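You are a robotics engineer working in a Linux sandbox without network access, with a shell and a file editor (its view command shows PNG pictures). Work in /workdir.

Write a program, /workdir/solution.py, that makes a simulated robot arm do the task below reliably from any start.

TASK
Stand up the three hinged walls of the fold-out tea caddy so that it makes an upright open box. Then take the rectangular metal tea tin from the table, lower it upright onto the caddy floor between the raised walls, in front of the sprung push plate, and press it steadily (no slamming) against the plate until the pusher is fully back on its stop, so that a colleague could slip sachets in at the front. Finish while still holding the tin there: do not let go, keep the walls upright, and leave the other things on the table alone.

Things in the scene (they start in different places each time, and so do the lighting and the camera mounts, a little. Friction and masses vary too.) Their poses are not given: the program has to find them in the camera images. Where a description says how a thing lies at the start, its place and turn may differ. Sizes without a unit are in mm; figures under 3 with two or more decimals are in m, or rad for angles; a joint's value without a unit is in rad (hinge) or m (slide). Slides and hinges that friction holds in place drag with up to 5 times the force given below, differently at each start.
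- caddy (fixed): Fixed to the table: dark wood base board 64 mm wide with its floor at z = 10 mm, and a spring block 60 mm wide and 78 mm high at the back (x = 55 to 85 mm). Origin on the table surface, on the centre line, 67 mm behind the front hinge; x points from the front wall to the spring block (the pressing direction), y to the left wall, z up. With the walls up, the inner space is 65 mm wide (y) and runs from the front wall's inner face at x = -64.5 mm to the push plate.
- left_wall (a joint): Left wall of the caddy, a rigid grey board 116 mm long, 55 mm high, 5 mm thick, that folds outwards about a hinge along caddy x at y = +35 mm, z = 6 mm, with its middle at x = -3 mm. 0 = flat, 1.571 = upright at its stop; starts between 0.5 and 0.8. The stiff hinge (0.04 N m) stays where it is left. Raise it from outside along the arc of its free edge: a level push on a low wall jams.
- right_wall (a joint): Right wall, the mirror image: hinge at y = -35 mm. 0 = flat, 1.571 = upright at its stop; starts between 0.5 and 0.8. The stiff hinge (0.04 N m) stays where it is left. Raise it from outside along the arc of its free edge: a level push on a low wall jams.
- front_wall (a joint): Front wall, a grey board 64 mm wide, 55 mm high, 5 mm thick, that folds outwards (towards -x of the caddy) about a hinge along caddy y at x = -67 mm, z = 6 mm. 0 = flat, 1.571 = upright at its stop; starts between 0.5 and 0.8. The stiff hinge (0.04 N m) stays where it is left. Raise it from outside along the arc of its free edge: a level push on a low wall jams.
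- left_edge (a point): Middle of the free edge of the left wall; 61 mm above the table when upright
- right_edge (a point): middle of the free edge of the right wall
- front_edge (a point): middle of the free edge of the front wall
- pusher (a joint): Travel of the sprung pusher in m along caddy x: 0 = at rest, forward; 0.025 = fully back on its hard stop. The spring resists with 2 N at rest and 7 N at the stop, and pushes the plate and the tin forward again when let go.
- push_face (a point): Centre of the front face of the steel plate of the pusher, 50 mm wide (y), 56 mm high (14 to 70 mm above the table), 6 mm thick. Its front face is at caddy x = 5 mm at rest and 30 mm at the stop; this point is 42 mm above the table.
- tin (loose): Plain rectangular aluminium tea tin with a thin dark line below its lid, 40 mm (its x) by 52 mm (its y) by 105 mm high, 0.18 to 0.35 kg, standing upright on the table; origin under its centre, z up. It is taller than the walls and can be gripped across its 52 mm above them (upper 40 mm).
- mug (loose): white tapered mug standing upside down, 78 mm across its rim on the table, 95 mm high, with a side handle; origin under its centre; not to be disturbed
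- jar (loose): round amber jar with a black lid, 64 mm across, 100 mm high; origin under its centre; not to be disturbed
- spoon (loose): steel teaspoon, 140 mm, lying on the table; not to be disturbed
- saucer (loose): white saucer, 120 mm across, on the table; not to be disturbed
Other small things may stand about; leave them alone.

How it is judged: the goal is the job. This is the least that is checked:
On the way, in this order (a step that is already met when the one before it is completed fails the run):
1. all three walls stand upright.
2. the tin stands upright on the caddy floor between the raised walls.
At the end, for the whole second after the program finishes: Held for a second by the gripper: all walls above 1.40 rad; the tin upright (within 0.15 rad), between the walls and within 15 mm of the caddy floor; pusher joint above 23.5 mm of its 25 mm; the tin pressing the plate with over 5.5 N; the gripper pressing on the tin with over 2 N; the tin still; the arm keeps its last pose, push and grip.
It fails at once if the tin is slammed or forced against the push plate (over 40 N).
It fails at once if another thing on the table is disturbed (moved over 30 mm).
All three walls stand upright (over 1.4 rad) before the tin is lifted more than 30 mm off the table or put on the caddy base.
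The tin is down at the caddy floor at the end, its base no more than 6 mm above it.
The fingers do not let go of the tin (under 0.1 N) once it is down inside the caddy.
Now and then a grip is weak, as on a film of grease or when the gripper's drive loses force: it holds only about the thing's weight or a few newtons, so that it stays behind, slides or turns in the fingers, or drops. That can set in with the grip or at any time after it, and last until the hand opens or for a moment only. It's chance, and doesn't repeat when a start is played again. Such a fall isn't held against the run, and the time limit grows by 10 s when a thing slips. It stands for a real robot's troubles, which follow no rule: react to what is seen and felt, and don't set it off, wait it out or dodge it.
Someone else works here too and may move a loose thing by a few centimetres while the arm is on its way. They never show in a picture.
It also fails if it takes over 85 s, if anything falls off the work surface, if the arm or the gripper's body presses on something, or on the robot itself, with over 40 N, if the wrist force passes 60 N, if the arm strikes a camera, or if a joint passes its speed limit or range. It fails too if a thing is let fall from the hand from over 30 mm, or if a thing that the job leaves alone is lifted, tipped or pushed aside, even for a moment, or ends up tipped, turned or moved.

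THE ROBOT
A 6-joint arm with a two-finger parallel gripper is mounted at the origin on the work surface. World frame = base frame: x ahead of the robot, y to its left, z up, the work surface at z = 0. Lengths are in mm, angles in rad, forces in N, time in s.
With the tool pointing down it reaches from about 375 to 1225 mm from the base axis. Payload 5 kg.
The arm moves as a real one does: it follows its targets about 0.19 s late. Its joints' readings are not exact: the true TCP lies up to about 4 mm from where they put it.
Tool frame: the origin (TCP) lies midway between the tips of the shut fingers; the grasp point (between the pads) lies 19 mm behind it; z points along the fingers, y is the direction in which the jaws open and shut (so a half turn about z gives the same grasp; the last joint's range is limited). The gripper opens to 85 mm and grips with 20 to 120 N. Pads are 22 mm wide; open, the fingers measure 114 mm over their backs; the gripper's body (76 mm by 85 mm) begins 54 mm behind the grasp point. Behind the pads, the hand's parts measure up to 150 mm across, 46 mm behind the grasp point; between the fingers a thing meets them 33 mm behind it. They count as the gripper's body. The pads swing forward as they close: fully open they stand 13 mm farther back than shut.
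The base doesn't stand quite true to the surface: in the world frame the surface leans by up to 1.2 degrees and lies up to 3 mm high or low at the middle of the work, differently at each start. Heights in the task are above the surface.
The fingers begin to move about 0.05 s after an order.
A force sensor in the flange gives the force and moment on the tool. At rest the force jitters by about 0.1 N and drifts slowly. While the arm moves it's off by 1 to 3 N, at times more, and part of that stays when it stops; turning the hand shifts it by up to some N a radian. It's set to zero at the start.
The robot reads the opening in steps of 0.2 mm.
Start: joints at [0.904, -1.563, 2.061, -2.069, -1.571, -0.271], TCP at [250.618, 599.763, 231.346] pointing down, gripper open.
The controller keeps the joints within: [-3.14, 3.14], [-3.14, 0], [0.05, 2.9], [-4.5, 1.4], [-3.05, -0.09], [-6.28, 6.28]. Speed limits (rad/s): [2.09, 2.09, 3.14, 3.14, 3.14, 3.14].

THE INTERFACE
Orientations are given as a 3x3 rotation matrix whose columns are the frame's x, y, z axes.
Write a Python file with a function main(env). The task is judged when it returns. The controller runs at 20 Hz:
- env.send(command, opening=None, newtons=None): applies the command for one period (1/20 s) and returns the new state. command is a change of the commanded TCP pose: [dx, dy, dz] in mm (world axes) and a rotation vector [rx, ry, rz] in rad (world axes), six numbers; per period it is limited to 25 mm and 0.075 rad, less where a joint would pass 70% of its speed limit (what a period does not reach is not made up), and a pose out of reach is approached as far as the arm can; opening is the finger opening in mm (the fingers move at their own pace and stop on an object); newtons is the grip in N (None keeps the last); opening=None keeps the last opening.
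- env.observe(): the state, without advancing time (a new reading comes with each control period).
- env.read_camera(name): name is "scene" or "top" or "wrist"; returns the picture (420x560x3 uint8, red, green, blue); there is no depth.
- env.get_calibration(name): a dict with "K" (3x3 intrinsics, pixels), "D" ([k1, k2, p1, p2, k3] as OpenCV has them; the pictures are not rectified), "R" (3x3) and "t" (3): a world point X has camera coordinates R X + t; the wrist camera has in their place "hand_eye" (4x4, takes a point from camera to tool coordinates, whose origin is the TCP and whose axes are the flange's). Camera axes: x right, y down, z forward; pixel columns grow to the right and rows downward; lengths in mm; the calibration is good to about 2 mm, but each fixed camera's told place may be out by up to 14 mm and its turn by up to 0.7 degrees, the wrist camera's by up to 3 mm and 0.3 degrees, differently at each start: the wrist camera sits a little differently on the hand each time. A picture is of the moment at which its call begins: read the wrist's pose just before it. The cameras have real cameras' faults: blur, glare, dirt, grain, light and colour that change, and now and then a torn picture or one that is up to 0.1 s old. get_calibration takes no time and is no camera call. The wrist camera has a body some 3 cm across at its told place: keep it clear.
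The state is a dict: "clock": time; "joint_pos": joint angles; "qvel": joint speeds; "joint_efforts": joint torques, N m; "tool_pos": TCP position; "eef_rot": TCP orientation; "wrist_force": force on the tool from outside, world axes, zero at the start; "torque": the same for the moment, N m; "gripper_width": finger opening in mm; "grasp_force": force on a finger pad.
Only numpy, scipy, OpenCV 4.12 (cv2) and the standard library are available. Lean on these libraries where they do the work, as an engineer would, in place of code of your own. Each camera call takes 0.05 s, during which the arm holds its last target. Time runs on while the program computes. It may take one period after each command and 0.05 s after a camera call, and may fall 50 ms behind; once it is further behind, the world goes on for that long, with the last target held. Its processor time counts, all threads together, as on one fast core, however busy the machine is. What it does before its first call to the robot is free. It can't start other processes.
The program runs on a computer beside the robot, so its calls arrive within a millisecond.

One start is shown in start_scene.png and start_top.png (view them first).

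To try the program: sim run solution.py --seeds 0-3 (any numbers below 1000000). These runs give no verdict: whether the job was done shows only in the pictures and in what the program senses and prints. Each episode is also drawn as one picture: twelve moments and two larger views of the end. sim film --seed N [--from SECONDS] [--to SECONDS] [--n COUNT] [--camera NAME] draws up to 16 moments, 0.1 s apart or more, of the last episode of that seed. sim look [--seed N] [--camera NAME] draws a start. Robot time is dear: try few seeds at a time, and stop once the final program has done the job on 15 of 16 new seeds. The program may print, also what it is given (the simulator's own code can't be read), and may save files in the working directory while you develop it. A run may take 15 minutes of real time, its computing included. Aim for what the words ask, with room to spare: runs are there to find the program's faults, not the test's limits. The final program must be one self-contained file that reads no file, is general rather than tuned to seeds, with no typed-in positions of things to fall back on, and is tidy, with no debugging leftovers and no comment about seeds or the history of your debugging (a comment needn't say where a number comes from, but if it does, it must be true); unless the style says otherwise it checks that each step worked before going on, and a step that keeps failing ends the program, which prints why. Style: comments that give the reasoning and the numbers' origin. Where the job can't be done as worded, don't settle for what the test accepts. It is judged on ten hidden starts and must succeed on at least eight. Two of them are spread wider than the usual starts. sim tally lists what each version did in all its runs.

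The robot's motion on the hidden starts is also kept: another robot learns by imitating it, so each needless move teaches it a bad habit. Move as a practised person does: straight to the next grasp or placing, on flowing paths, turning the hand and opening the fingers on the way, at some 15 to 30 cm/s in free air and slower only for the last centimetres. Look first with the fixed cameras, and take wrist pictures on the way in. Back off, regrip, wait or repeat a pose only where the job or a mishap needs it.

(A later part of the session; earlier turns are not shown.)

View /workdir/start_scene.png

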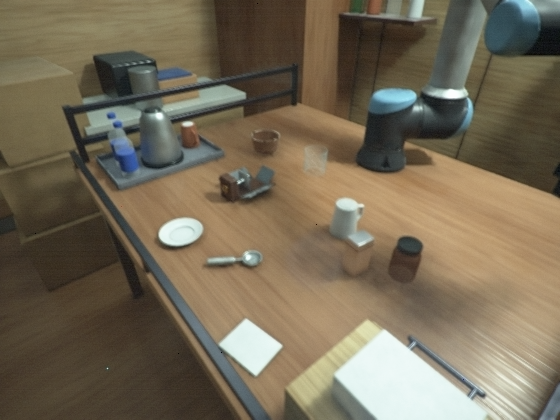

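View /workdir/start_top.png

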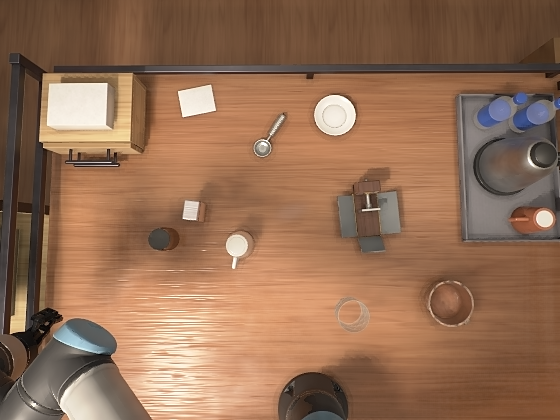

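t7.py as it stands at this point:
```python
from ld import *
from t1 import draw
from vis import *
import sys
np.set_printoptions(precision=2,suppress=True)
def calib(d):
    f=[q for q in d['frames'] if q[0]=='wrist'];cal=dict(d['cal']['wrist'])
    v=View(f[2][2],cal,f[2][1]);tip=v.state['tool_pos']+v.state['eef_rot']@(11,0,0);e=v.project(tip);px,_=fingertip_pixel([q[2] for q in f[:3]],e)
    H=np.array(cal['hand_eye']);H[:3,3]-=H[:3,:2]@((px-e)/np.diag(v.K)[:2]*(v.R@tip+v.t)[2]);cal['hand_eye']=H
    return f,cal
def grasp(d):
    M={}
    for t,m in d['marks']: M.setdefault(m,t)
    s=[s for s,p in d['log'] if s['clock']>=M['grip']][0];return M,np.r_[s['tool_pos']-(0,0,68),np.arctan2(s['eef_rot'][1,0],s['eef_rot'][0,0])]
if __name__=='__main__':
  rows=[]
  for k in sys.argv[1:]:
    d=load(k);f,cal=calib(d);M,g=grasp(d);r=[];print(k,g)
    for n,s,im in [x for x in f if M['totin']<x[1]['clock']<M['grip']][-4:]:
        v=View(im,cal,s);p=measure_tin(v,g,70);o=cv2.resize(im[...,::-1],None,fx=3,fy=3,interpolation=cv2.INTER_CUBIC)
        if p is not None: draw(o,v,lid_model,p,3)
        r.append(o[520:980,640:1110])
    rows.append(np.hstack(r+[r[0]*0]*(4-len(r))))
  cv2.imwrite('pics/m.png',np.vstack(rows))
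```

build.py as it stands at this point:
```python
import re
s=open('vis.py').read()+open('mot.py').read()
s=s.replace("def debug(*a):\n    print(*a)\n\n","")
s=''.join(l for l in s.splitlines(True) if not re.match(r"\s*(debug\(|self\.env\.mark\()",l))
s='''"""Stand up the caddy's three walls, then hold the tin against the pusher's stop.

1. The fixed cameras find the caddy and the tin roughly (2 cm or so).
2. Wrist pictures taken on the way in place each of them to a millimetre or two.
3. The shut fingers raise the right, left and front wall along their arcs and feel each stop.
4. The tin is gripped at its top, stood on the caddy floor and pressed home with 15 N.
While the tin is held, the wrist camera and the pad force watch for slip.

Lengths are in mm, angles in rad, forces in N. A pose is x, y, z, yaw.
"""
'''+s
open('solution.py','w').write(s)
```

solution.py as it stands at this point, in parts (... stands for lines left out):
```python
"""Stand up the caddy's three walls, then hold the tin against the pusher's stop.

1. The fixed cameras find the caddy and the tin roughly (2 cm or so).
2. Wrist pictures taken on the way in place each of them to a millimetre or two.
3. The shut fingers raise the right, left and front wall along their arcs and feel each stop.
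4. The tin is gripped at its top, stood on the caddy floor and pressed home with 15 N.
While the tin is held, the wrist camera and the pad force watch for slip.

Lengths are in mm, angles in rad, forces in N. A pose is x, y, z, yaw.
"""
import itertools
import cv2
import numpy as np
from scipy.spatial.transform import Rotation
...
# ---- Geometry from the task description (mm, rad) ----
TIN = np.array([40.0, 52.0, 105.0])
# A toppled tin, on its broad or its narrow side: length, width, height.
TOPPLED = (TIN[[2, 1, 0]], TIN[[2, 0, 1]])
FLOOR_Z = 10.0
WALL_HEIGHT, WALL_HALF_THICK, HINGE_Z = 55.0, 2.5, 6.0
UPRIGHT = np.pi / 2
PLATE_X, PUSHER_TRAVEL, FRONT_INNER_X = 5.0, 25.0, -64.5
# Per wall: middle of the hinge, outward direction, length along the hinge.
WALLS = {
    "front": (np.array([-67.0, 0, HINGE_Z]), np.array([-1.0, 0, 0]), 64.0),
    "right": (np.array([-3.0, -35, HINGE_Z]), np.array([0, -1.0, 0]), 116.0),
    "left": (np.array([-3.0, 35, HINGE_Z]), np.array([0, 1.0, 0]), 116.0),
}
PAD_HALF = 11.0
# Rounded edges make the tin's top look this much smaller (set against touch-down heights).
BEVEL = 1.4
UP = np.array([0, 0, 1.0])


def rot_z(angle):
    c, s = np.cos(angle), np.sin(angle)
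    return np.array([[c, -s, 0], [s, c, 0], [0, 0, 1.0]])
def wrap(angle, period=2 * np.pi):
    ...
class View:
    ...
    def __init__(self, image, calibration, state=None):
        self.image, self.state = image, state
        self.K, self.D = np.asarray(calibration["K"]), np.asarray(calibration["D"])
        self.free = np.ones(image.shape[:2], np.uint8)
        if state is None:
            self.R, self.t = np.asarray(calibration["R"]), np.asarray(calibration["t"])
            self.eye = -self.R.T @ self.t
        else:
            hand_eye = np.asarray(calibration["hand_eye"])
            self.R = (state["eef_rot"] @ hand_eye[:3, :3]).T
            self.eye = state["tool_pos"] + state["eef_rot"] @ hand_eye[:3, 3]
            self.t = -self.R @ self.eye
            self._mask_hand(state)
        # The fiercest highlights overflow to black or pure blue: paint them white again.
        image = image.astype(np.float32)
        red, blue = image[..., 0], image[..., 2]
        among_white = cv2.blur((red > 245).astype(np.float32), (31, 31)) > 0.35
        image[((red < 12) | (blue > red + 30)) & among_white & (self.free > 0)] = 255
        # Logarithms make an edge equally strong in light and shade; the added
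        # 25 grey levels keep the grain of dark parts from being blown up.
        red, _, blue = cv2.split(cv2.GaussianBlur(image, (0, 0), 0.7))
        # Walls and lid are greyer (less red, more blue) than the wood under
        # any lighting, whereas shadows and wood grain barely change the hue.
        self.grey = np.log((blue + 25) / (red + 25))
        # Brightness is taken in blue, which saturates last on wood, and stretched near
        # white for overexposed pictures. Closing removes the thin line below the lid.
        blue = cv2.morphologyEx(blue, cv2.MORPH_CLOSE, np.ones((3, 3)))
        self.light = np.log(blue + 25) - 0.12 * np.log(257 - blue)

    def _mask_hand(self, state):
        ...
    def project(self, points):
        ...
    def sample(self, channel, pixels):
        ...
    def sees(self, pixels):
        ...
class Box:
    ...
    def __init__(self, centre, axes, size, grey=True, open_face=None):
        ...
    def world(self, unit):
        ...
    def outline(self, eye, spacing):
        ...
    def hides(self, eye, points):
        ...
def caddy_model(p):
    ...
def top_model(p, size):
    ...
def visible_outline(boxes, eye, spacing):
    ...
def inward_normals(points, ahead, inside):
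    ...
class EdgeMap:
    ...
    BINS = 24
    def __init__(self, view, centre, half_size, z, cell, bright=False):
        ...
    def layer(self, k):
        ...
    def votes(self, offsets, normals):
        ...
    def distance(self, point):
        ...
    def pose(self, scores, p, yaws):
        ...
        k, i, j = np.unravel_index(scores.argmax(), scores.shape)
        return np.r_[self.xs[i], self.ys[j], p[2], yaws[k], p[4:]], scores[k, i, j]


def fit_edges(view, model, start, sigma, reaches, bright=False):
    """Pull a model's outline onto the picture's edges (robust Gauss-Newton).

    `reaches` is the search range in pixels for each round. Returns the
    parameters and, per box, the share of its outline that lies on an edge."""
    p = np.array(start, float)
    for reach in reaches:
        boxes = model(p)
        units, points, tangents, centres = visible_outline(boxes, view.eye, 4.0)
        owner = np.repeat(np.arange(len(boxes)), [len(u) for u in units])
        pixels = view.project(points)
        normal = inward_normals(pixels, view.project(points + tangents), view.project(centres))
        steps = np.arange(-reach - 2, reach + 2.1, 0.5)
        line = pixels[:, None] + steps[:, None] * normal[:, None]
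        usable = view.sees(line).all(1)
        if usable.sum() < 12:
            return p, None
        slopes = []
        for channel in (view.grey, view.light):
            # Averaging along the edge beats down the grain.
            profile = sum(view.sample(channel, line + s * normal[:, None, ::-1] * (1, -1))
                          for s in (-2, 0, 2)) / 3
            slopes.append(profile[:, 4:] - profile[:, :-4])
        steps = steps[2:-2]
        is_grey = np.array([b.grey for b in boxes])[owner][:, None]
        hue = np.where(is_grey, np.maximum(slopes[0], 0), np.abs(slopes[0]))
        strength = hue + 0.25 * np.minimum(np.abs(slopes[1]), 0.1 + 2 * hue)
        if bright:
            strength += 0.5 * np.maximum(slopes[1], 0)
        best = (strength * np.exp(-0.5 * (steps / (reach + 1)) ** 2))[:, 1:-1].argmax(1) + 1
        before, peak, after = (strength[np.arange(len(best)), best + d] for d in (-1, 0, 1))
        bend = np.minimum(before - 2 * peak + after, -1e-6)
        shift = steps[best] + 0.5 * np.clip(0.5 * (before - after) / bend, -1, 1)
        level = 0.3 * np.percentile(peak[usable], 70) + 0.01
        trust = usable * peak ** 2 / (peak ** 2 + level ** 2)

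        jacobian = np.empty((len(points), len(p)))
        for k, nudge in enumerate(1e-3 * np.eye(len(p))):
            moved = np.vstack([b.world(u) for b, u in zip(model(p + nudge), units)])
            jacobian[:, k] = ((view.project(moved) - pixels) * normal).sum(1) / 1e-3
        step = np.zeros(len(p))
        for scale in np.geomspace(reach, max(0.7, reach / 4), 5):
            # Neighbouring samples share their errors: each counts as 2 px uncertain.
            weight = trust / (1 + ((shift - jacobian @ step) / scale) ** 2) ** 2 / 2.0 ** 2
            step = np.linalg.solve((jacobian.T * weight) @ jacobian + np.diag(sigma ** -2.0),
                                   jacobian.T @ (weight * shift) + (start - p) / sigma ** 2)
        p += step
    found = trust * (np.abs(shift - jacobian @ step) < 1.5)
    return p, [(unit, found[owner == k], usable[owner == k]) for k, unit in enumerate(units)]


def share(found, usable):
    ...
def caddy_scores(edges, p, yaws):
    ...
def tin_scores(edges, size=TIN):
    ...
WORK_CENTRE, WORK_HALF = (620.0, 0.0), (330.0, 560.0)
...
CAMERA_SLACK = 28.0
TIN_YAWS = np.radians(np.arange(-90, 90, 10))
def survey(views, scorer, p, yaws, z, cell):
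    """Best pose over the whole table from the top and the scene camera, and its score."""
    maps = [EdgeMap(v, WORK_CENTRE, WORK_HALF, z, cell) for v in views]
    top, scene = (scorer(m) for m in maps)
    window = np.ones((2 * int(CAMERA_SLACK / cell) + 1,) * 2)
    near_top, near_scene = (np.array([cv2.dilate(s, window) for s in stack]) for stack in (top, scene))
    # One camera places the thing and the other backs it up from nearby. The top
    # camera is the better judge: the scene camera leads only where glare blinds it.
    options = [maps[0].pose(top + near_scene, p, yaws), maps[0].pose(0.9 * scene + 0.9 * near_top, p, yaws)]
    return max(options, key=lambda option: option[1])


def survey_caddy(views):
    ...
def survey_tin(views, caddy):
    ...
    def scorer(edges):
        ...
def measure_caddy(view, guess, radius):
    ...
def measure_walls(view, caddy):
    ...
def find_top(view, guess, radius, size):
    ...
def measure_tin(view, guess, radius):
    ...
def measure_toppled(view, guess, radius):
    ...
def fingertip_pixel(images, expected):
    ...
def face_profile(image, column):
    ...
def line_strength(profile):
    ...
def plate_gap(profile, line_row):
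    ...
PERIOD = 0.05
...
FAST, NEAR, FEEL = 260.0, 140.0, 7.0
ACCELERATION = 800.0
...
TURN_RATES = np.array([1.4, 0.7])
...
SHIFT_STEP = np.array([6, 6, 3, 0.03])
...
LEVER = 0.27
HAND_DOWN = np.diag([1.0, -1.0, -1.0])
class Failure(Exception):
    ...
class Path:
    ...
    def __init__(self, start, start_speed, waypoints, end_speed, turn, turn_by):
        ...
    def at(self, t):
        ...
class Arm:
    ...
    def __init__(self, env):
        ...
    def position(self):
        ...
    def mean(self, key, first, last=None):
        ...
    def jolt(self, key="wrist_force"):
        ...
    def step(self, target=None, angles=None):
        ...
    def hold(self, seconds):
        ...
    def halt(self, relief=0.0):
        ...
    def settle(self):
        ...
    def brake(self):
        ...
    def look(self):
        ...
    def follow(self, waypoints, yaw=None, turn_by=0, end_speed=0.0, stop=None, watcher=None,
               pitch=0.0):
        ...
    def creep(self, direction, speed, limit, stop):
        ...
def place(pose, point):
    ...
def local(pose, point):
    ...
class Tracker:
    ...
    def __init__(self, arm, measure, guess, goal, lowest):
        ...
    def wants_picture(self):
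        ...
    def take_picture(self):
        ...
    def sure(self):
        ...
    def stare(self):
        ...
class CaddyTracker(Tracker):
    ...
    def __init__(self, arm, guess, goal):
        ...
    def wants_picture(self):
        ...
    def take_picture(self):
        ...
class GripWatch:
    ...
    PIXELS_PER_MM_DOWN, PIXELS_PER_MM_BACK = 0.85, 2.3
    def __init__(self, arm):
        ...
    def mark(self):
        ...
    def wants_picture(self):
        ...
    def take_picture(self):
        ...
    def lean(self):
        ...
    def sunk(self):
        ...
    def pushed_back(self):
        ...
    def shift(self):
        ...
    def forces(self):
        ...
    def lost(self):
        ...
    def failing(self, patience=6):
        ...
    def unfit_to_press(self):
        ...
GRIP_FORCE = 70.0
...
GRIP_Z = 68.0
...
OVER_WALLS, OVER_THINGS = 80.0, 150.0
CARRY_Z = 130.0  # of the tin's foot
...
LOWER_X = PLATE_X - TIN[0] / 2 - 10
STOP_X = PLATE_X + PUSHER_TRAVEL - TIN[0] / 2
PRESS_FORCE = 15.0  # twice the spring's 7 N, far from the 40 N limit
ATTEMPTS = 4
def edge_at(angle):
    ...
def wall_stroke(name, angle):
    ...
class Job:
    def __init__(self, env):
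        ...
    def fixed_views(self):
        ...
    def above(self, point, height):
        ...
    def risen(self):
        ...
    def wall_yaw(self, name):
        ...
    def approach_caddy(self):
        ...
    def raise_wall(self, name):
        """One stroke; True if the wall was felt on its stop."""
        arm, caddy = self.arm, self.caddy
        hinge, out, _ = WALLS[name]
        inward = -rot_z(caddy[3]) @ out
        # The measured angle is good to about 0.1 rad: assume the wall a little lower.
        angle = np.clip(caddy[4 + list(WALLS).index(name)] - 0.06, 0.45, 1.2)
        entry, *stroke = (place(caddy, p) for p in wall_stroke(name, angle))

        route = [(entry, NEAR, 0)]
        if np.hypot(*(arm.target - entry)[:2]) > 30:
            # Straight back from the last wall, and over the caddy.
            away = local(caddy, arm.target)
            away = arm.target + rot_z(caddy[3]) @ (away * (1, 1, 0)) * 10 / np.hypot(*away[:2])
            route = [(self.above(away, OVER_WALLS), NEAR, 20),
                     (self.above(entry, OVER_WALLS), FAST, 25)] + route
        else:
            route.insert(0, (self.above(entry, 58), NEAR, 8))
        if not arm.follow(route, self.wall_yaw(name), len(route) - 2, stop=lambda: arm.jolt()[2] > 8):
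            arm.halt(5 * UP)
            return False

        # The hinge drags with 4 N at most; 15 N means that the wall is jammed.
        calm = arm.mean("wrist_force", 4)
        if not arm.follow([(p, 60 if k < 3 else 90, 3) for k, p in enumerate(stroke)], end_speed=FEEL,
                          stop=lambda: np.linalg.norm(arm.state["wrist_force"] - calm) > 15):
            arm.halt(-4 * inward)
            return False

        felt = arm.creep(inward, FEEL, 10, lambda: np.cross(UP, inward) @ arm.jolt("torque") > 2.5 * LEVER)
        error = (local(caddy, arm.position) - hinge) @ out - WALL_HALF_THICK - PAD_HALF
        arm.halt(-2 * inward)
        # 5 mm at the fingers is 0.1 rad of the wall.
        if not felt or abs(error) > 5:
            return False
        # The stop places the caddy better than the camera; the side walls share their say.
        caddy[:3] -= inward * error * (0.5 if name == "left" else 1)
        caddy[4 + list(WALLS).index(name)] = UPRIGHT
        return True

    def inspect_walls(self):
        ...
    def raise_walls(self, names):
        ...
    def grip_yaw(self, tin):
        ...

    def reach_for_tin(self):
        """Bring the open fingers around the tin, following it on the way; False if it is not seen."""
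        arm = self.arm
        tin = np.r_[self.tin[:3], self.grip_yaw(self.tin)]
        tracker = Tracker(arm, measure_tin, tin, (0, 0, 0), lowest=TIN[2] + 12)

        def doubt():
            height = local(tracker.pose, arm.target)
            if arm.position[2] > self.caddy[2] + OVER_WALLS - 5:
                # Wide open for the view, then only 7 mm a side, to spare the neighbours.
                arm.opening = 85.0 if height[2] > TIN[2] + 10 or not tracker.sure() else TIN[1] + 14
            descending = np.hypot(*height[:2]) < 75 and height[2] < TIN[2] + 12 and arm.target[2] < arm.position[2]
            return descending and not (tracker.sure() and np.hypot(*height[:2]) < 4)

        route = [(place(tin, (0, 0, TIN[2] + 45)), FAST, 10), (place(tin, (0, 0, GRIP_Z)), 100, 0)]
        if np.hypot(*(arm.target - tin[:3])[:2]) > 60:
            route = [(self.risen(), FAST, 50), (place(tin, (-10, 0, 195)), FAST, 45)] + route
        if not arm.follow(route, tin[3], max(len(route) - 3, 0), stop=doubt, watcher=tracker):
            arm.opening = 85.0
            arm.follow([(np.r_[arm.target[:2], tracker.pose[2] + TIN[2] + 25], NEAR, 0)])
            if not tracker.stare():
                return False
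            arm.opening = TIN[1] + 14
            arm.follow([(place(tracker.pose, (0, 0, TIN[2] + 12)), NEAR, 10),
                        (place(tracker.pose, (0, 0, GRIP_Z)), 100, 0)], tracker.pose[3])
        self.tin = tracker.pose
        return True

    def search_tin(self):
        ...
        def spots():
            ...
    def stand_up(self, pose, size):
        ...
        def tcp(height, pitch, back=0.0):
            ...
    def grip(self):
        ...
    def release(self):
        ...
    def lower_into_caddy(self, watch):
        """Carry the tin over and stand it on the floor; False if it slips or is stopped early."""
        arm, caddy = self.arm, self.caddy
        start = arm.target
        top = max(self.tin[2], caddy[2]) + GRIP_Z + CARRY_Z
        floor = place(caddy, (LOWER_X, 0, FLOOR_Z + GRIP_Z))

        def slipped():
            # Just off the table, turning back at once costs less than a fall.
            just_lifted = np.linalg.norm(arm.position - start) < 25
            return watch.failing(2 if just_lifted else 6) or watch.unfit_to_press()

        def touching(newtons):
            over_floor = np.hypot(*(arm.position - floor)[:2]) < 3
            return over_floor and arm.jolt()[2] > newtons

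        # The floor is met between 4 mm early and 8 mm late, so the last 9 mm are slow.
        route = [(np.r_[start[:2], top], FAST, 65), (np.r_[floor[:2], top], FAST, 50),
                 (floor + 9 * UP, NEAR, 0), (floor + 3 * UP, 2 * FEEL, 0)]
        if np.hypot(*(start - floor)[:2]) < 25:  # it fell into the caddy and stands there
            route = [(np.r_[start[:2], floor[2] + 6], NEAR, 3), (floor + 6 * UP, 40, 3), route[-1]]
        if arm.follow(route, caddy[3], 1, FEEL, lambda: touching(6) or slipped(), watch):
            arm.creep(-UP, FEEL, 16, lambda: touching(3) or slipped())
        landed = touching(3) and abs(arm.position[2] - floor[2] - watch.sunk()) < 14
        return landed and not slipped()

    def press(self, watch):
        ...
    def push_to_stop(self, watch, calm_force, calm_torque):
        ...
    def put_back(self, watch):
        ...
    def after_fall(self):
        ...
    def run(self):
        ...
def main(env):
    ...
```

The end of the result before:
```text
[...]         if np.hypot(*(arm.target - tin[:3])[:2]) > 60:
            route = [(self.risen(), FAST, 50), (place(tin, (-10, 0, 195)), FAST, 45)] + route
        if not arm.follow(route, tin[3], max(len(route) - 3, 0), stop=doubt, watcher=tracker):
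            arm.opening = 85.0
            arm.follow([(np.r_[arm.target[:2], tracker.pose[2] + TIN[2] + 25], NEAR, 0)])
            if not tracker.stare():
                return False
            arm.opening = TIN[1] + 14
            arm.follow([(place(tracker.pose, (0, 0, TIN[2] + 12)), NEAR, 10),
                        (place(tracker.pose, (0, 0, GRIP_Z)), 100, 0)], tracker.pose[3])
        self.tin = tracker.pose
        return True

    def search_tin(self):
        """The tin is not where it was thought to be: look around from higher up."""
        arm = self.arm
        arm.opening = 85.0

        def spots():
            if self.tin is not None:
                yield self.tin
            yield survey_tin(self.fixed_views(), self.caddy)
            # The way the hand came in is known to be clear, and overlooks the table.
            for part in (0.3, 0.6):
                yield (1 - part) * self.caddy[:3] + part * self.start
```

```bash
cd /workdir; cat > t9.py <<'E'
from t7 import *
for k in (1722870274,1522890292):
    d=load(k);f,cal=calib(d);M,g=grasp(d);print(k,g)
    for n,s,im in [x for x in f if M['totin']<x[1]['clock']<M['grip']]:
        print(round(s['clock'],2),s['tool_pos']-g[:3],end=' ');measure_tin(View(im,cal,s),g,70)
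    for s,p in d['log'][::2]:
        if M['grip']-2.6<s['clock']<M['grip']-.8: print('   ',round(s['clock'],2),p-g[:3])
E
python3 t9.py
```

```text
1722870274 [593.25 170.12  -9.37   1.3 ]
15.32 [ -6.71 -38.59 189.69] tin [594.75 173.74  -5.31   1.27] [0.   0.82 0.79 0.94] 0.57 [ 40.  52. 105.]
15.53 [ -6.16 -10.87 173.83] tin [593.98 171.22 -12.12   1.27] [0.37 0.8  0.9  0.93] 0.64 [ 40.  52. 105.]
15.72 [ -1.58  -0.14 147.74] tin [592.87 170.05 -10.55   1.29] [0.   0.87 0.91 0.91] 0.66 [ 40.  52. 105.]
16.32 [  0.29   1.71 135.64] tin [592.77 169.8  -10.71   1.3 ] [0.91 0.89 0.86 0.59] 0.65 [ 40.  52. 105.]
16.38 [  0.32   1.71 135.87] tin [592.77 170.05 -10.17   1.3 ] [0.91 0.88 0.86 0.59] 0.65 [ 40.  52. 105.]
    15.03 [ -6.01 -65.13 189.36]
    15.12 [ -7.63 -39.96 192.19]
    15.22 [ -8.41 -20.99 189.19]
    15.32 [ -7.97  -7.38 175.67]
    15.47 [ -2.83   0.03 154.7 ]
    15.62 [ -0.02   2.17 138.26]
    15.72 [  0.53   1.74 126.35]
    15.88 [  0.24   1.7  125.87]
    15.97 [  0.24   1.7  134.66]
    16.07 [  0.24   1.7  136.12]
    16.18 [  0.24   1.7  136.12]
    16.27 [  0.24   1.7  136.12]
    16.48 [  0.19   1.6  134.91]
    16.57 [ -0.1    0.92 127.15]
    16.68 [ -0.45   0.09 113.45]
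1522890292 [583.52 232.19 -15.3    1.31]
20.25 [-23.51 -32.96 195.99] tin [585.06 237.76 -17.36   1.32] [0.   0.87 0.9  0.92] 0.57 [ 40.  52. 105.]
20.45 [-14.56  -9.72 173.62] tin [582.87 230.85 -16.84   1.3 ] [0.88 0.   0.91 0.91] 0.63 [ 40.  52. 105.]
20.65 [ -4.77   0.65 145.34] tin [583.45 233.6  -15.38   1.32] [0.   0.89 0.91 0.9 ] 0.67 [ 40.  52. 105.]
21.25 [  0.31   2.85 131.6 ] tin [582.88 232.07 -15.6    1.32] [0.91 0.89 0.9  0.9 ] 0.68 [ 40.  52. 105.]
21.3 [  0.31   2.85 131.85] tin [582.92 232.12 -16.11   1.32] [0.9 0.9 0.9 0.9] 0.67 [ 40.  52. 105.]
    19.85 [-40.22 -80.1  197.42]
    19.95 [-31.99 -55.56 199.87]
    20.05 [-24.53 -33.32 199.43]
    20.15 [-19.   -16.96 192.54]
    20.25 [-15.72  -7.5  174.95]
    20.4 [ -7.12   0.25 151.83]
    20.55 [ -1.54   3.24 135.03]
    20.65 [  0.08   3.15 121.91]
    20.8 [  0.28   2.82 120.55]
    20.9 [  0.28   2.82 130.16]
    21.0 [  0.28   2.82 132.23]
    21.1 [  0.28   2.82 132.23]
    21.2 [  0.28   2.82 132.23]
    21.4 [  0.21   2.61 131.04]
    21.5 [ -0.19   1.26 123.37]
    21.6 [ -0.58  -0.01 109.76]
```

```bash
cd /workdir; python3 - <<'E'
def rep(a,b):
    global s
    assert s.count(a)==1,(s.count(a),a)
    s=s.replace(a,b)
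s=open('mot.py').read()
a=s.index("        def doubt():");b=s.index("        if np.hypot(*(arm.target - tin[:3])[:2]) > 60:")
s=s[:a]+'''        def doubt():
            """Works the fingers, and is true if they are about to pass a lid that is not pinned down."""
            x, y, z = local(tracker.pose, arm.target) - TIN[2] * UP
            if arm.position[2] > self.caddy[2] + OVER_WALLS - 5:
                # Wide open for the view, then only 7 mm a side, to spare the neighbours.
                arm.opening = TIN[1] + 14 if z < 10 and tracker.sure() else 85.0
            # With the command at the lid, the lagging arm's open fingers are still 30 mm above it.
            arriving = np.hypot(x, y) < 75 and z < 0 and arm.target[2] < arm.position[2]
            return arriving and not (tracker.sure() and np.hypot(x, y) < 4)

        route = [(place(tin, (0, 0, TIN[2] + 50)), NEAR, 10), (place(tin, (0, 0, GRIP_Z)), 95, 0)]
'''+s[b:]
rep("(place(tin, (-10, 0, 195)), FAST, 45)","(place(tin, (-10, 0, 195)), FAST, 40)")
rep('''        felt = arm.creep(inward, FEEL, 10, lambda: np.cross(UP, inward) @ arm.jolt("torque") > 2.5 * LEVER)
''','''        felt = arm.creep(inward, FEEL, 10,
                         lambda: np.cross(UP, inward) @ arm.jolt("torque") > 2.5 * LEVER)
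''')
rep("The floor is met between 4 mm early and 8 mm late, so","The floor was met between 5 mm early and 8 mm late, so")
open('mot.py','w').write(s)
s=open('vis.py').read()
rep("PLATE_X, PUSHER_TRAVEL, FRONT_INNER_X = 5.0, 25.0, -64.5","PLATE_X, PUSHER_TRAVEL = 5.0, 25.0")
rep("PAD_HALF = 11.0\n# Rounded","PAD_HALF = 11.0\n\n# Rounded")
rep('''    `reaches` is the search range in pixels for each round. Returns the
    parameters and, per box, the share of its outline that lies on an edge."""''','''    `sigma` says how far each parameter may stray from `start`, `reaches` is the search
    range in pixels for each round, and `bright` that the thing outshines the table.
    Returns the parameters and, per box, its outline's samples with how well each lies on
    an edge and whether it is in sight (None if hardly any is)."""''')
rep("    options = [maps[0].pose(top + near_scene, p, yaws), maps[0].pose(0.9 * scene + 0.9 * near_top, p, yaws)]","    options = [maps[0].pose(top + near_scene, p, yaws), maps[0].pose(0.9 * (scene + near_top), p, yaws)]")
rep("Walls and lid are greyer (less red, more blue) than the wood under\n        # any lighting, whereas","Walls and lid are greyer (less red, more blue) than the wood,\n        # whereas")
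open('vis.py','w').write(s)
s=open('build.py').read()
rep("place each of them to a millimetre or two.","place each of them to a few millimetres.")
open('build.py','w').write(s)
E
python3 build.py; grep -n "debug\|\.mark('\|seed" solution.py; sed -n '/def search_tin/,$p' solution.py | sed -n '75,$p'; sim run solution.py --seeds 100-107 | grep -v "drawn\|printed:"
```

```text
    def grip(self):
        """Shut the fingers; a GripWatch if they hold the tin across its 52 mm, else None."""
        arm = self.arm
        arm.hold(0.15)  # the arm is still arriving
        arm.opening = 0.0
        arm.hold(0.2)
        for _ in range(6):
            if arm.state["grasp_force"] > GRIP_FORCE / 2:
                break
            arm.step()
        arm.step()
        return GripWatch(arm) if abs(arm.state["gripper_width"] - TIN[1]) < 3 else None

    def release(self):
        arm = self.arm
        arm.opening = TIN[1] + 14
        arm.hold(0.3)
        arm.follow([(np.r_[arm.target[:2], max(arm.target[2], self.tin[2] + TIN[2] + 50)], NEAR, 0)])
        arm.opening = 85.0

    def lower_into_caddy(self, watch):
        """Carry the tin over and stand it on the floor; False if it slips or is stopped early."""
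        arm, caddy = self.arm, self.caddy
        start = arm.target
        top = max(self.tin[2], caddy[2]) + GRIP_Z + CARRY_Z
        floor = place(caddy, (LOWER_X, 0, FLOOR_Z + GRIP_Z))

        def slipped():
            # Just off the table, turning back at once costs less than a fall.
            just_lifted = np.linalg.norm(arm.position - start) < 25
            return watch.failing(2 if just_lifted else 6) or watch.unfit_to_press()

        def touching(newtons):
            over_floor = np.hypot(*(arm.position - floor)[:2]) < 3
            return over_floor and arm.jolt()[2] > newtons

        # The floor was met between 5 mm early and 8 mm late, so the last 9 mm are slow.
        route = [(np.r_[start[:2], top], FAST, 65), (np.r_[floor[:2], top], FAST, 50),
                 (floor + 9 * UP, NEAR, 0), (floor + 3 * UP, 2 * FEEL, 0)]
        if np.hypot(*(start - floor)[:2]) < 25:  # it fell into the caddy and stands there
            route = [(np.r_[start[:2], floor[2] + 6], NEAR, 3), (floor + 6 * UP, 40, 3), route[-1]]
        if arm.follow(route, caddy[3], 1, FEEL, lambda: touching(6) or slipped(), watch):
            arm.creep(-UP, FEEL, 16, lambda: touching(3) or slipped())
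        landed = touching(3) and abs(arm.position[2] - floor[2] - watch.sunk()) < 14
        return landed and not slipped()

    def press(self, watch):
        """Slide the tin along the floor until the pusher is on its stop; False if the grip gives way."""
        arm, caddy = self.arm, self.caddy
        # What the sensor read just before touch-down is its zero for the press.
        calm = arm.mean("wrist_force", 9, 3), arm.mean("torque", 9, 3)
        arm.halt(0.2 * UP)
        watch.mark()
        watch.on_floor = True
        for _ in range(ATTEMPTS):
            if not self.push_to_stop(watch, *calm):
                return False
            # A tin that has turned in the fingers leans on the plate's top edge.
            lean = watch.lean()
            if lean < 0.075:
                return True
            print("The tin has turned in the fingers: setting it upright.")
            # Off the stop, as its foot swings forward, and down, as it comes off its front edge.
            back = arm.target + rot_z(caddy[3]) @ (-4 - 50 * lean, 0, -14 * lean)
            arm.follow([(back, 25, 0)], pitch=arm.pitch - lean)
        return False

    def push_to_stop(self, watch, calm_force, calm_torque):
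        """Push at falling speed, then settle at PRESS_FORCE; True once that is steady."""
        arm, caddy = self.arm, self.caddy
        forward = rot_z(caddy[3])[:, 0]
        on_stop, steady, weak = False, 0, 0
        for tick in range(1, 200):
            force = arm.state["wrist_force"] - calm_force
            push = -force @ forward
            short = STOP_X + watch.pushed_back() - local(caddy, arm.position)[0]
            if not on_stop and push > 11.5 and short < 8:
                # More than spring and floor friction can give. Of the lead that the
                # command has on the arm, keep what makes about PRESS_FORCE.
                on_stop = True
                arm.step(arm.target + forward * ((arm.position - arm.target) @ forward + 0.8))
                continue
            # The spring gives 7 N at the stop and 0.2 N less for each mm short of it.
            # Much less than that for half a second means that the tin yields instead.
            spring = 7 - 0.2 * max(short, 0)
            felt = np.cross(UP, forward) @ (arm.state["torque"] - calm_torque) / LEVER
            weak = weak + 1 if spring > 3.2 and felt < spring - 2 else 0
            if watch.failing() or watch.pushed_back() > 12 or weak > 8 or short < -9 or push > 30:
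                return False
            on_stop = on_stop and weak == 0
            if on_stop:
                steady = steady + 1 if abs(push - PRESS_FORCE) < 3 else 0
                if steady == 6:
                    return True
                speed = np.clip(0.3 * (PRESS_FORCE - push), -2.5, 2.5)
            else:
                speed = np.interp(local(caddy, arm.target)[0] - STOP_X, (-14, -8, -2), (25, 14, 6))
            # The floor may lean by 1.2 degrees: follow it, leaving 1.5 N of the weight on it.
            rise = np.clip(0.006 * (force[2] - 1.5), -0.05, 0.1)
            arm.step(arm.target + forward * speed * PERIOD + rise * UP)
            if tick % 4 == 0:
                watch.take_picture()
        return False

    def put_back(self, watch):
        """Return a tin that has slipped to where it stood, so that it can be gripped afresh."""
        arm = self.arm
        spot = place(self.tin, (0, 0, GRIP_Z))
        inside = local(self.caddy, arm.position)
        in_caddy = np.hypot(*inside[:2]) < 50
        if in_caddy or np.linalg.norm(arm.position - spot) < 60:
            arm.halt()
        else:
            arm.brake()
        route = []
        if np.hypot(*(arm.target - spot)[:2]) > 8:
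            top = max(self.tin[2], self.caddy[2]) + GRIP_Z + CARRY_Z + watch.sunk()
            out = arm.target
            if in_caddy and inside[0] > LOWER_X + 3:  # let the pusher come forward first
                out = place(self.caddy, (LOWER_X, 0, inside[2] + 1))
                route.append((out, 40, 3))
            route += [(np.r_[out[:2], top], NEAR, 40), (np.r_[spot[:2], top], FAST, 40)]
        # Feel for the table from 15 mm above where the tin's foot should meet it.
        height = spot[2] + 15 + watch.sunk()
        route.append((np.r_[spot[:2], height if route else min(height, arm.target[2])], NEAR, 0))
        watch.mark()
        watch.on_floor = False
        if arm.follow(route, self.tin[3], max(len(route) - 2, 0), 12, watch.lost, watch):
            arm.creep(-UP, 12, arm.target[2] - spot[2] + 3, lambda: arm.jolt()[2] > 3 or watch.lost())
        if not watch.lost():
            arm.halt()

    def after_fall(self):
        """The tin has left the fingers in the air: find it, and put up any wall that it hit."""
        arm = self.arm
        self.tin = np.r_[self.above(arm.position, 0), self.tin[3]]
        near_caddy = np.hypot(*local(self.caddy, arm.position)[:2]) < 180
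        arm.brake()
        self.search_tin()
        if near_caddy:
            self.inspect_walls()
            fallen = [name for name, angle in zip(WALLS, self.caddy[4:]) if angle < 1.42]
            if fallen:
                arm.opening = 0.0
                self.raise_walls(fallen)

    def run(self):
        self.approach_caddy()
        self.raise_walls(("right", "left", "front"))
        if self.tin is None:
            self.search_tin()
        self.tin[2] = self.caddy[2]
        for _ in range(ATTEMPTS + 1):
            if not self.reach_for_tin():
                print("The tin is not where it was expected: looking for it.")
                self.search_tin()
                continue
            watch = self.grip()
            if watch is None:
                print("The fingers did not close on the tin: looking for it.")
                self.release()
                self.search_tin()
                continue
            if self.lower_into_caddy(watch) and self.press(watch):
                return
            print("The tin slipped or was stopped: gripping it afresh.")
            if not watch.lost():
                self.put_back(watch)
            if watch.lost() and np.linalg.norm(local(self.tin, self.arm.position) - GRIP_Z * UP) > 60:
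                self.after_fall()
            else:
                self.release()
        raise Failure("the tin keeps slipping or going missing")


def main(env):
    try:
        Job(env).run()
        print("Done: the walls are up and the tin is held against the pusher's stop.")
    except Failure as failure:
        print(f"Stopped: {failure}.")
seed 100: ran (26.42 s, 0.23 s of it while the program computed)
  peaks (forces smoothed over 0.04 s; joint_speed as a share of its limit): {'wrist_N': 17.18, 'joint_speed': 0.55}
    Done: the walls are up and the tin is held against the pusher's stop.
seed 101: ran (27.85 s, 0.25 s of it while the program computed)
  peaks (forces smoothed over 0.04 s; joint_speed as a share of its limit): {'wrist_N': 21.56, 'joint_speed': 0.39}
    Done: the walls are up and the tin is held against the pusher's stop.
seed 102: ran (28.06 s, 0.21 s of it while the program computed)
  peaks (forces smoothed over 0.04 s; joint_speed as a share of its limit): {'wrist_N': 21.8, 'joint_speed': 0.53}; upsets: ['tin was moved 26 mm at 15.2 s']
    Done: the walls are up and the tin is held against the pusher's stop.
seed 103: ran (31.65 s, 0.25 s of it while the program computed)
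  peaks (forces smoothed over 0.04 s; joint_speed as a share of its limit): {'wrist_N': 19.51, 'joint_speed': 0.39}; upsets: ['tin was moved 18 mm at 2.2 s']
    The tin slipped or was stopped: gripping it afresh.
    Done: the walls are up and the tin is held against the pusher's stop.
seed 104: ran (28.04 s, 0.19 s of it while the program computed)
  peaks (forces smoothed over 0.04 s; joint_speed as a share of its limit): {'wrist_N': 15.44, 'joint_speed': 0.41}
    Done: the walls are up and the tin is held against the pusher's stop.
seed 105: ran (27.97 s, 0.22 s of it while the program computed)
  peaks (forces smoothed over 0.04 s; joint_speed as a share of its limit): {'wrist_N': 19.6, 'joint_speed': 0.4}; upsets: ['tin was moved 29 mm at 16.0 s']
    Done: the walls are up and the tin is held against the pusher's stop.
seed 106: ran (27.1 s, 0.2 s of it while the program computed)
  peaks (forces smoothed over 0.04 s; joint_speed as a share of its limit): {'wrist_N': 18.39, 'joint_speed': 0.4}
    Done: the walls are up and the tin is held against the pusher's stop.
seed 107: ran (26.09 s, 0.24 s of it while the program computed)
  peaks (forces smoothed over 0.04 s; joint_speed as a share of its limit): {'wrist_N': 16.44, 'joint_speed': 0.38}
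    Done: the walls are up and the tin is held against the pusher's stop.
8 run
```

```bash
cd /workdir; sim run solution.py --seeds 108-115 | grep -v "drawn\|printed:"; python3 - <<'E'
import cv2,glob,os,numpy as np
L=[];T=[]
for k in range(100,116):
    im=cv2.imread(max(glob.glob(f'pics/film_*_{k}.png'),key=os.path.getmtime))
    a=cv2.resize(im[675+110:675+330,210:400],None,fx=1.5,fy=1.5,interpolation=cv2.INTER_CUBIC);cv2.putText(a,str(k),(4,18),0,.6,(0,255,0),2)
    b=cv2.resize(im[450+50:450+160,900+70:900+165],(285,330),interpolation=cv2.INTER_CUBIC)
    L.append(np.hstack([a,b]))
cv2.imwrite('pics/v.png',np.vstack([np.hstack(L[r*4:r*4+4]) for r in range(4)]))
E
```

View /workdir/pics/v.png

```text
seed 108: ran (30.67 s, 0.27 s of it while the program computed)
  peaks (forces smoothed over 0.04 s; joint_speed as a share of its limit): {'wrist_N': 21.59, 'joint_speed': 0.39}; upsets: ['tin was moved 27 mm at 15.6 s']
    The tin slipped or was stopped: gripping it afresh.
    Done: the walls are up and the tin is held against the pusher's stop.
seed 109: ran (27.47 s, 0.23 s of it while the program computed)
  peaks (forces smoothed over 0.04 s; joint_speed as a share of its limit): {'wrist_N': 19.02, 'joint_speed': 0.39}
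    Done: the walls are up and the tin is held against the pusher's stop.
seed 110: ran (30.3 s, 0.2 s of it while the program computed)
  peaks (forces smoothed over 0.04 s; joint_speed as a share of its limit): {'wrist_N': 19.25, 'joint_speed': 0.52}
    The tin slipped or was stopped: gripping it afresh.
    Done: the walls are up and the tin is held against the pusher's stop.
seed 111: ran (25.63 s, 0.28 s of it while the program computed)
  peaks (forces smoothed over 0.04 s; joint_speed as a share of its limit): {'wrist_N': 19.36, 'joint_speed': 0.39}
    Done: the walls are up and the tin is held against the pusher's stop.
seed 112: ran (26.42 s, 0.22 s of it while the program computed)
  peaks (forces smoothed over 0.04 s; joint_speed as a share of its limit): {'wrist_N': 15.96, 'joint_speed': 0.41}
    Done: the walls are up and the tin is held against the pusher's stop.
seed 113: ran (26.56 s, 0.16 s of it while the program computed)
  peaks (forces smoothed over 0.04 s; joint_speed as a share of its limit): {'wrist_N': 16.54, 'joint_speed': 0.39}
    Done: the walls are up and the tin is held against the pusher's stop.
seed 114: ran (26.9 s, 0.2 s of it while the program computed)
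  peaks (forces smoothed over 0.04 s; joint_speed as a share of its limit): {'wrist_N': 17.18, 'joint_speed': 0.4}
    Done: the walls are up and the tin is held against the pusher's stop.
seed 115: ran (27.07 s, 0.22 s of it while the program computed)
  peaks (forces smoothed over 0.04 s; joint_speed as a share of its limit): {'wrist_N': 20.95, 'joint_speed': 0.39}
    Done: the walls are up and the tin is held against the pusher's stop.
8 run
```

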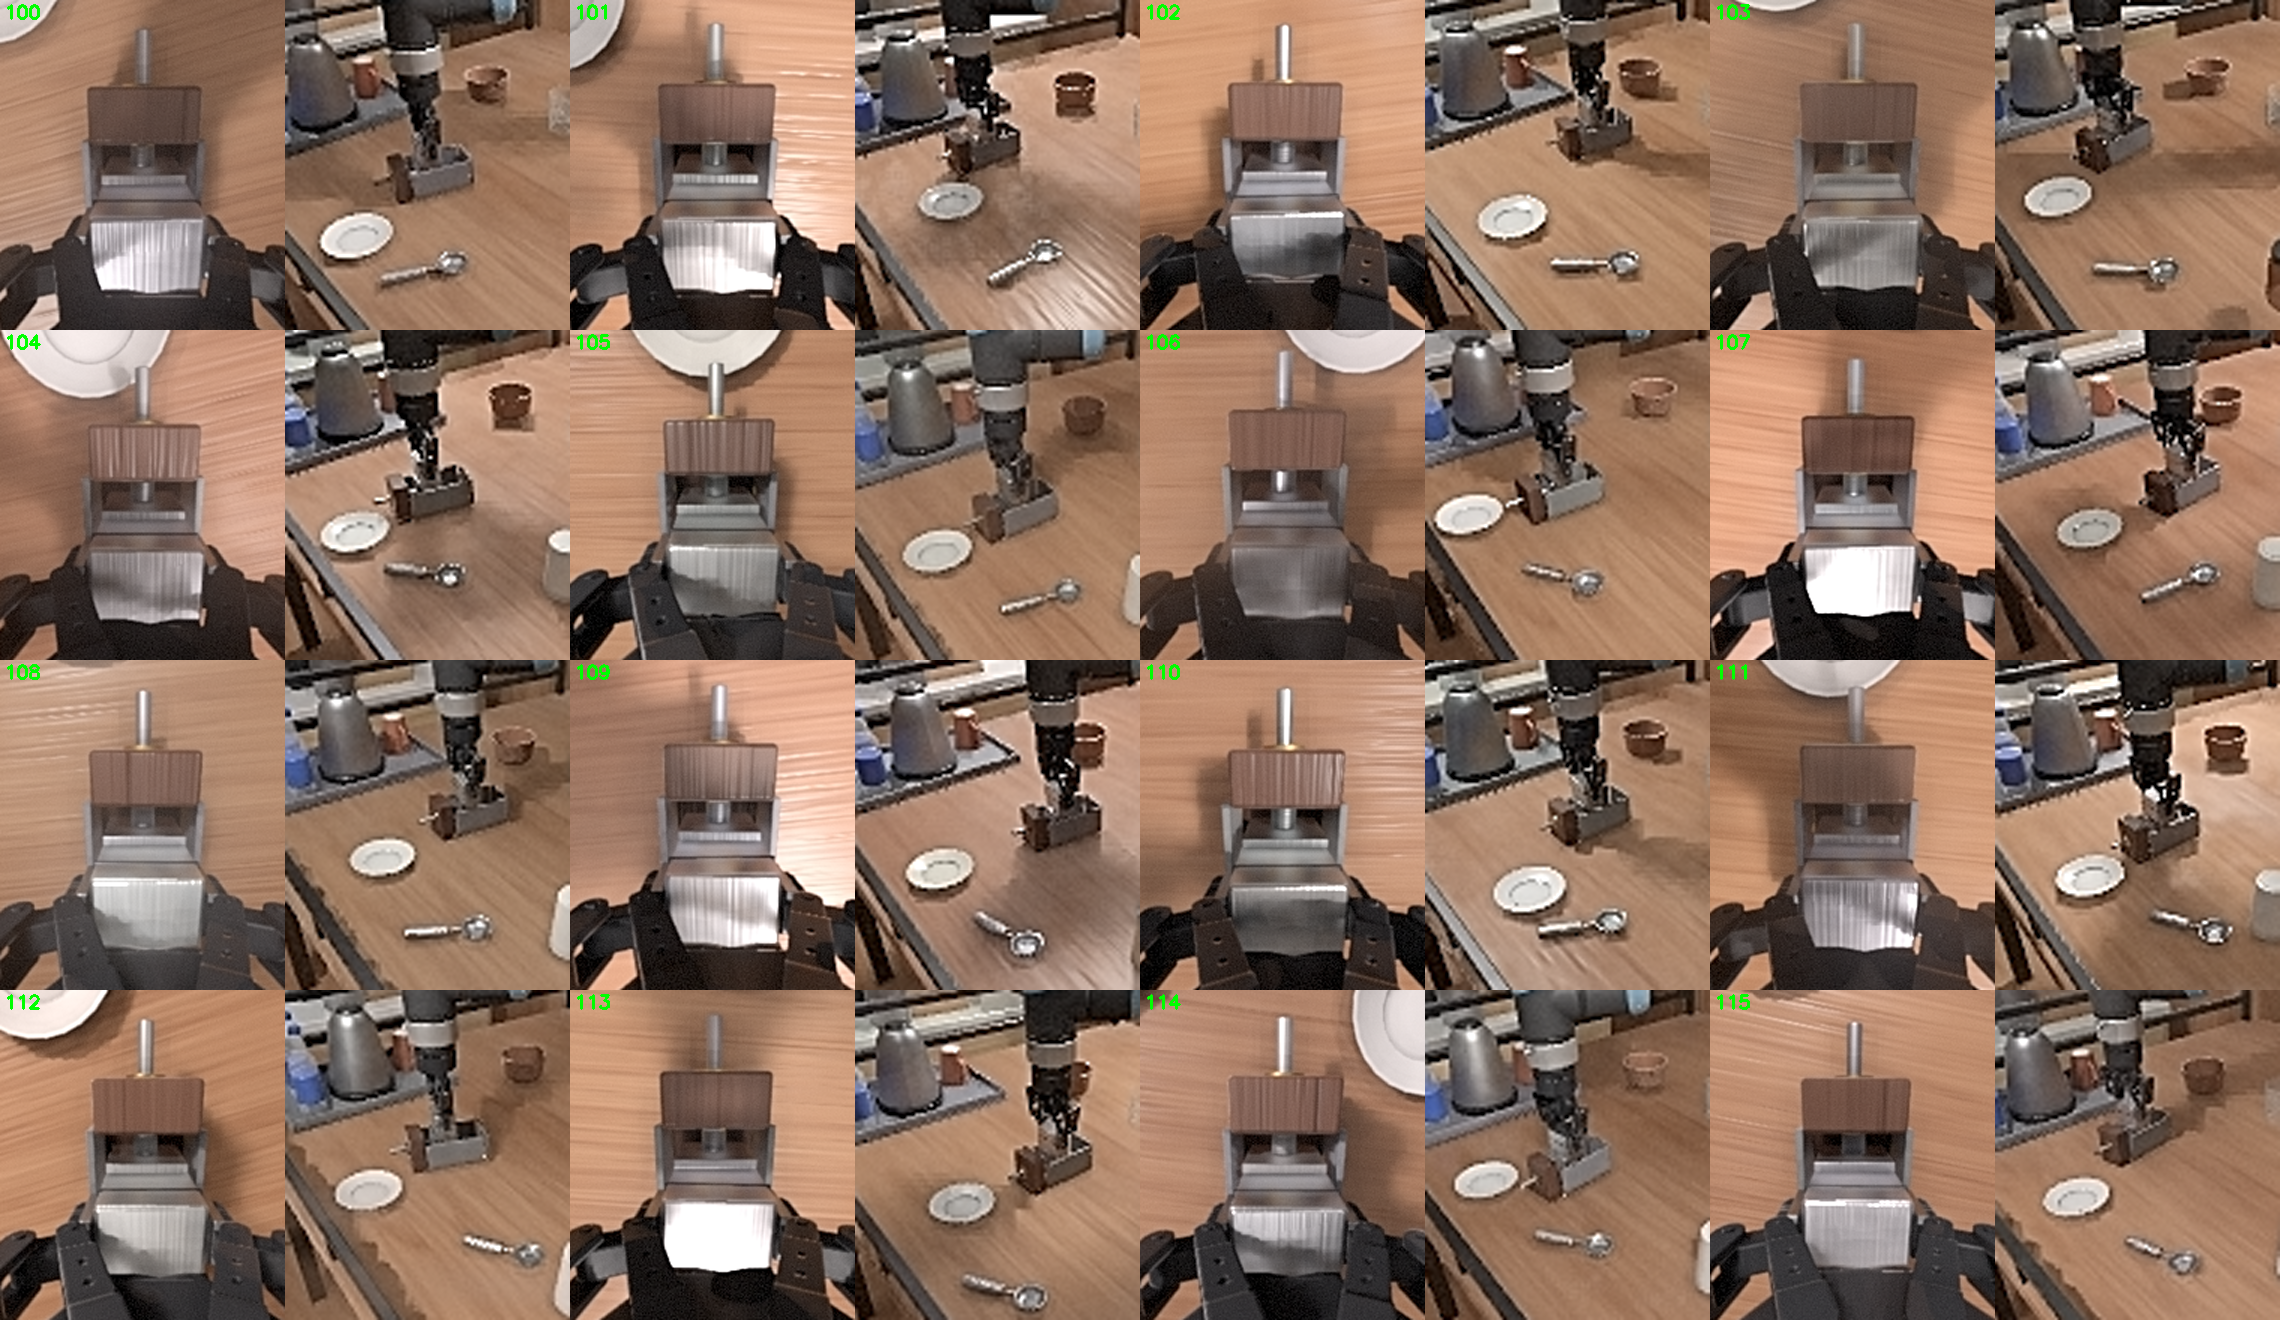

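```bash
cd /workdir; sim film --seed 102 --from 9.5 --to 19 --n 12 --camera scene; cp $(ls -t pics/part_* | head -1) pics/a.png; for k in 103 108 110; do sim film --seed $k --from 16.5 --to 22 --n 8 --camera scene >/dev/null; cp $(ls -t pics/part_* | head -1) pics/b$k.png; done
python3 -c "
import cv2,numpy as np
L=[cv2.imread(f'pics/{n}.png') for n in ('a','b103','b108','b110')];w=L[0].shape[1]
cv2.imwrite('pics/v.png',np.vstack([cv2.resize(x,(w,x.shape[0]*w//x.shape[1])) for x in L]))"; sim tally solution.py | tail -8
```

View /workdir/pics/v.png

```text
picture: /workdir/pics/part_2_102.png
version 1, probe.py: 1 runs, on seeds 0; peak wrist force 0 N, highest fall 0 mm, largest shift of a thing to be left alone 0 mm
version 2, probe.py: 12 runs, on seeds 0-11; peak wrist force 0 N, highest fall 0 mm, largest shift of a thing to be left alone 0 mm
version 3, probe2.py: 5 runs, on seeds 0-1,5,9,11; peak wrist force 1 N, highest fall 0 mm, largest shift of a thing to be left alone 0 mm
version 4, dev.py: 1 runs, on seeds 1; peak wrist force 60 N, highest fall 0 mm, largest shift of a thing to be left alone 0 mm
version 5, dev.py: 38 runs, on seeds 0-31; peak wrist force 70 N, highest fall 0 mm, largest shift of a thing to be left alone 0 mm
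version 6, inj.py: 5 runs, on seeds 21,23,26,28,30; peak wrist force 48 N, highest fall 42 mm, largest shift of a thing to be left alone 0 mm
version 7, inj.py: 10 runs, on seeds 20-22,25,27,29; peak wrist force 60 N, highest fall 106 mm, largest shift of a thing to be left alone 5 mm
version 8, solution.py as it stands: 16 runs, on seeds 100-115; peak wrist force 22 N, highest fall 0 mm, largest shift of a thing to be left alone 0 mm
```

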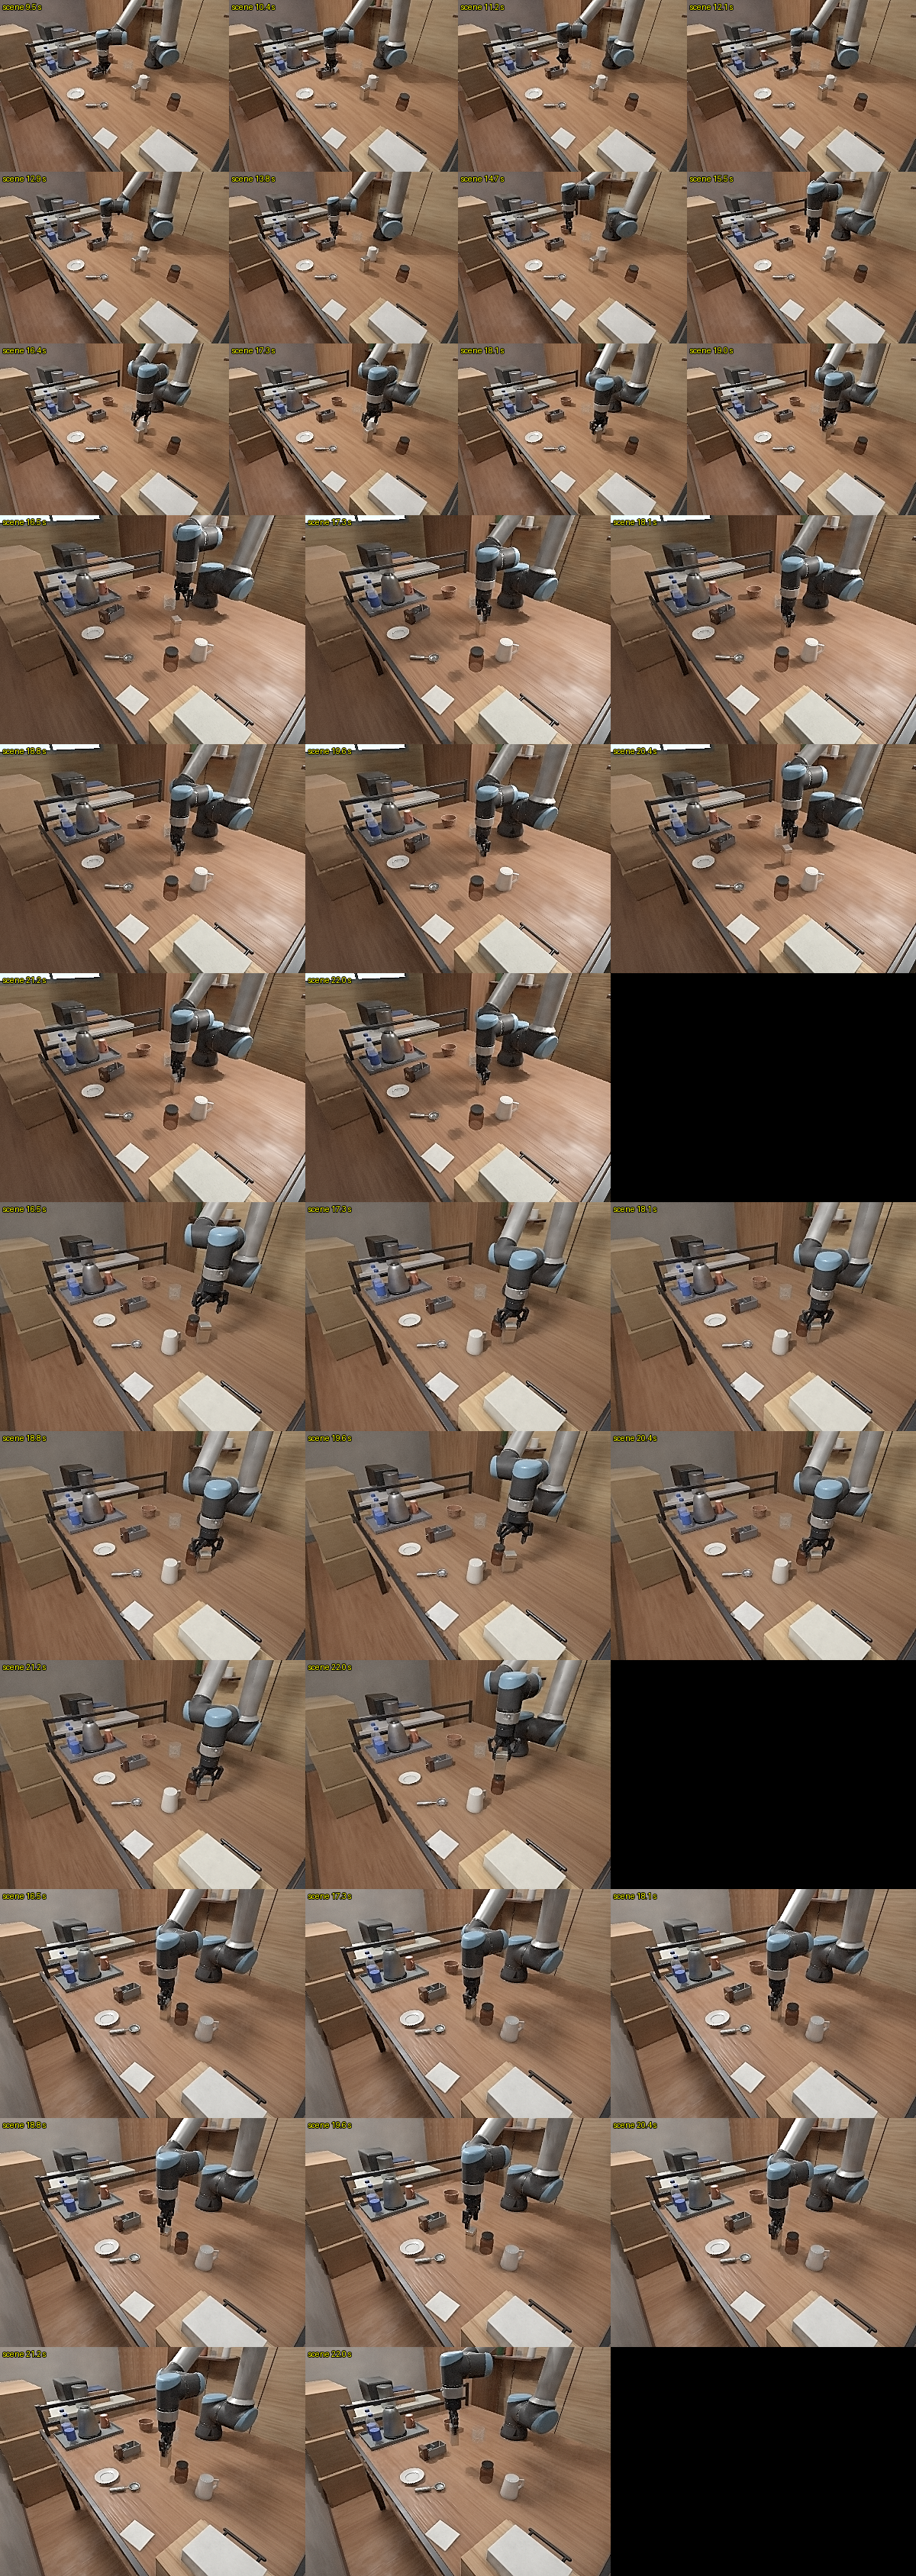

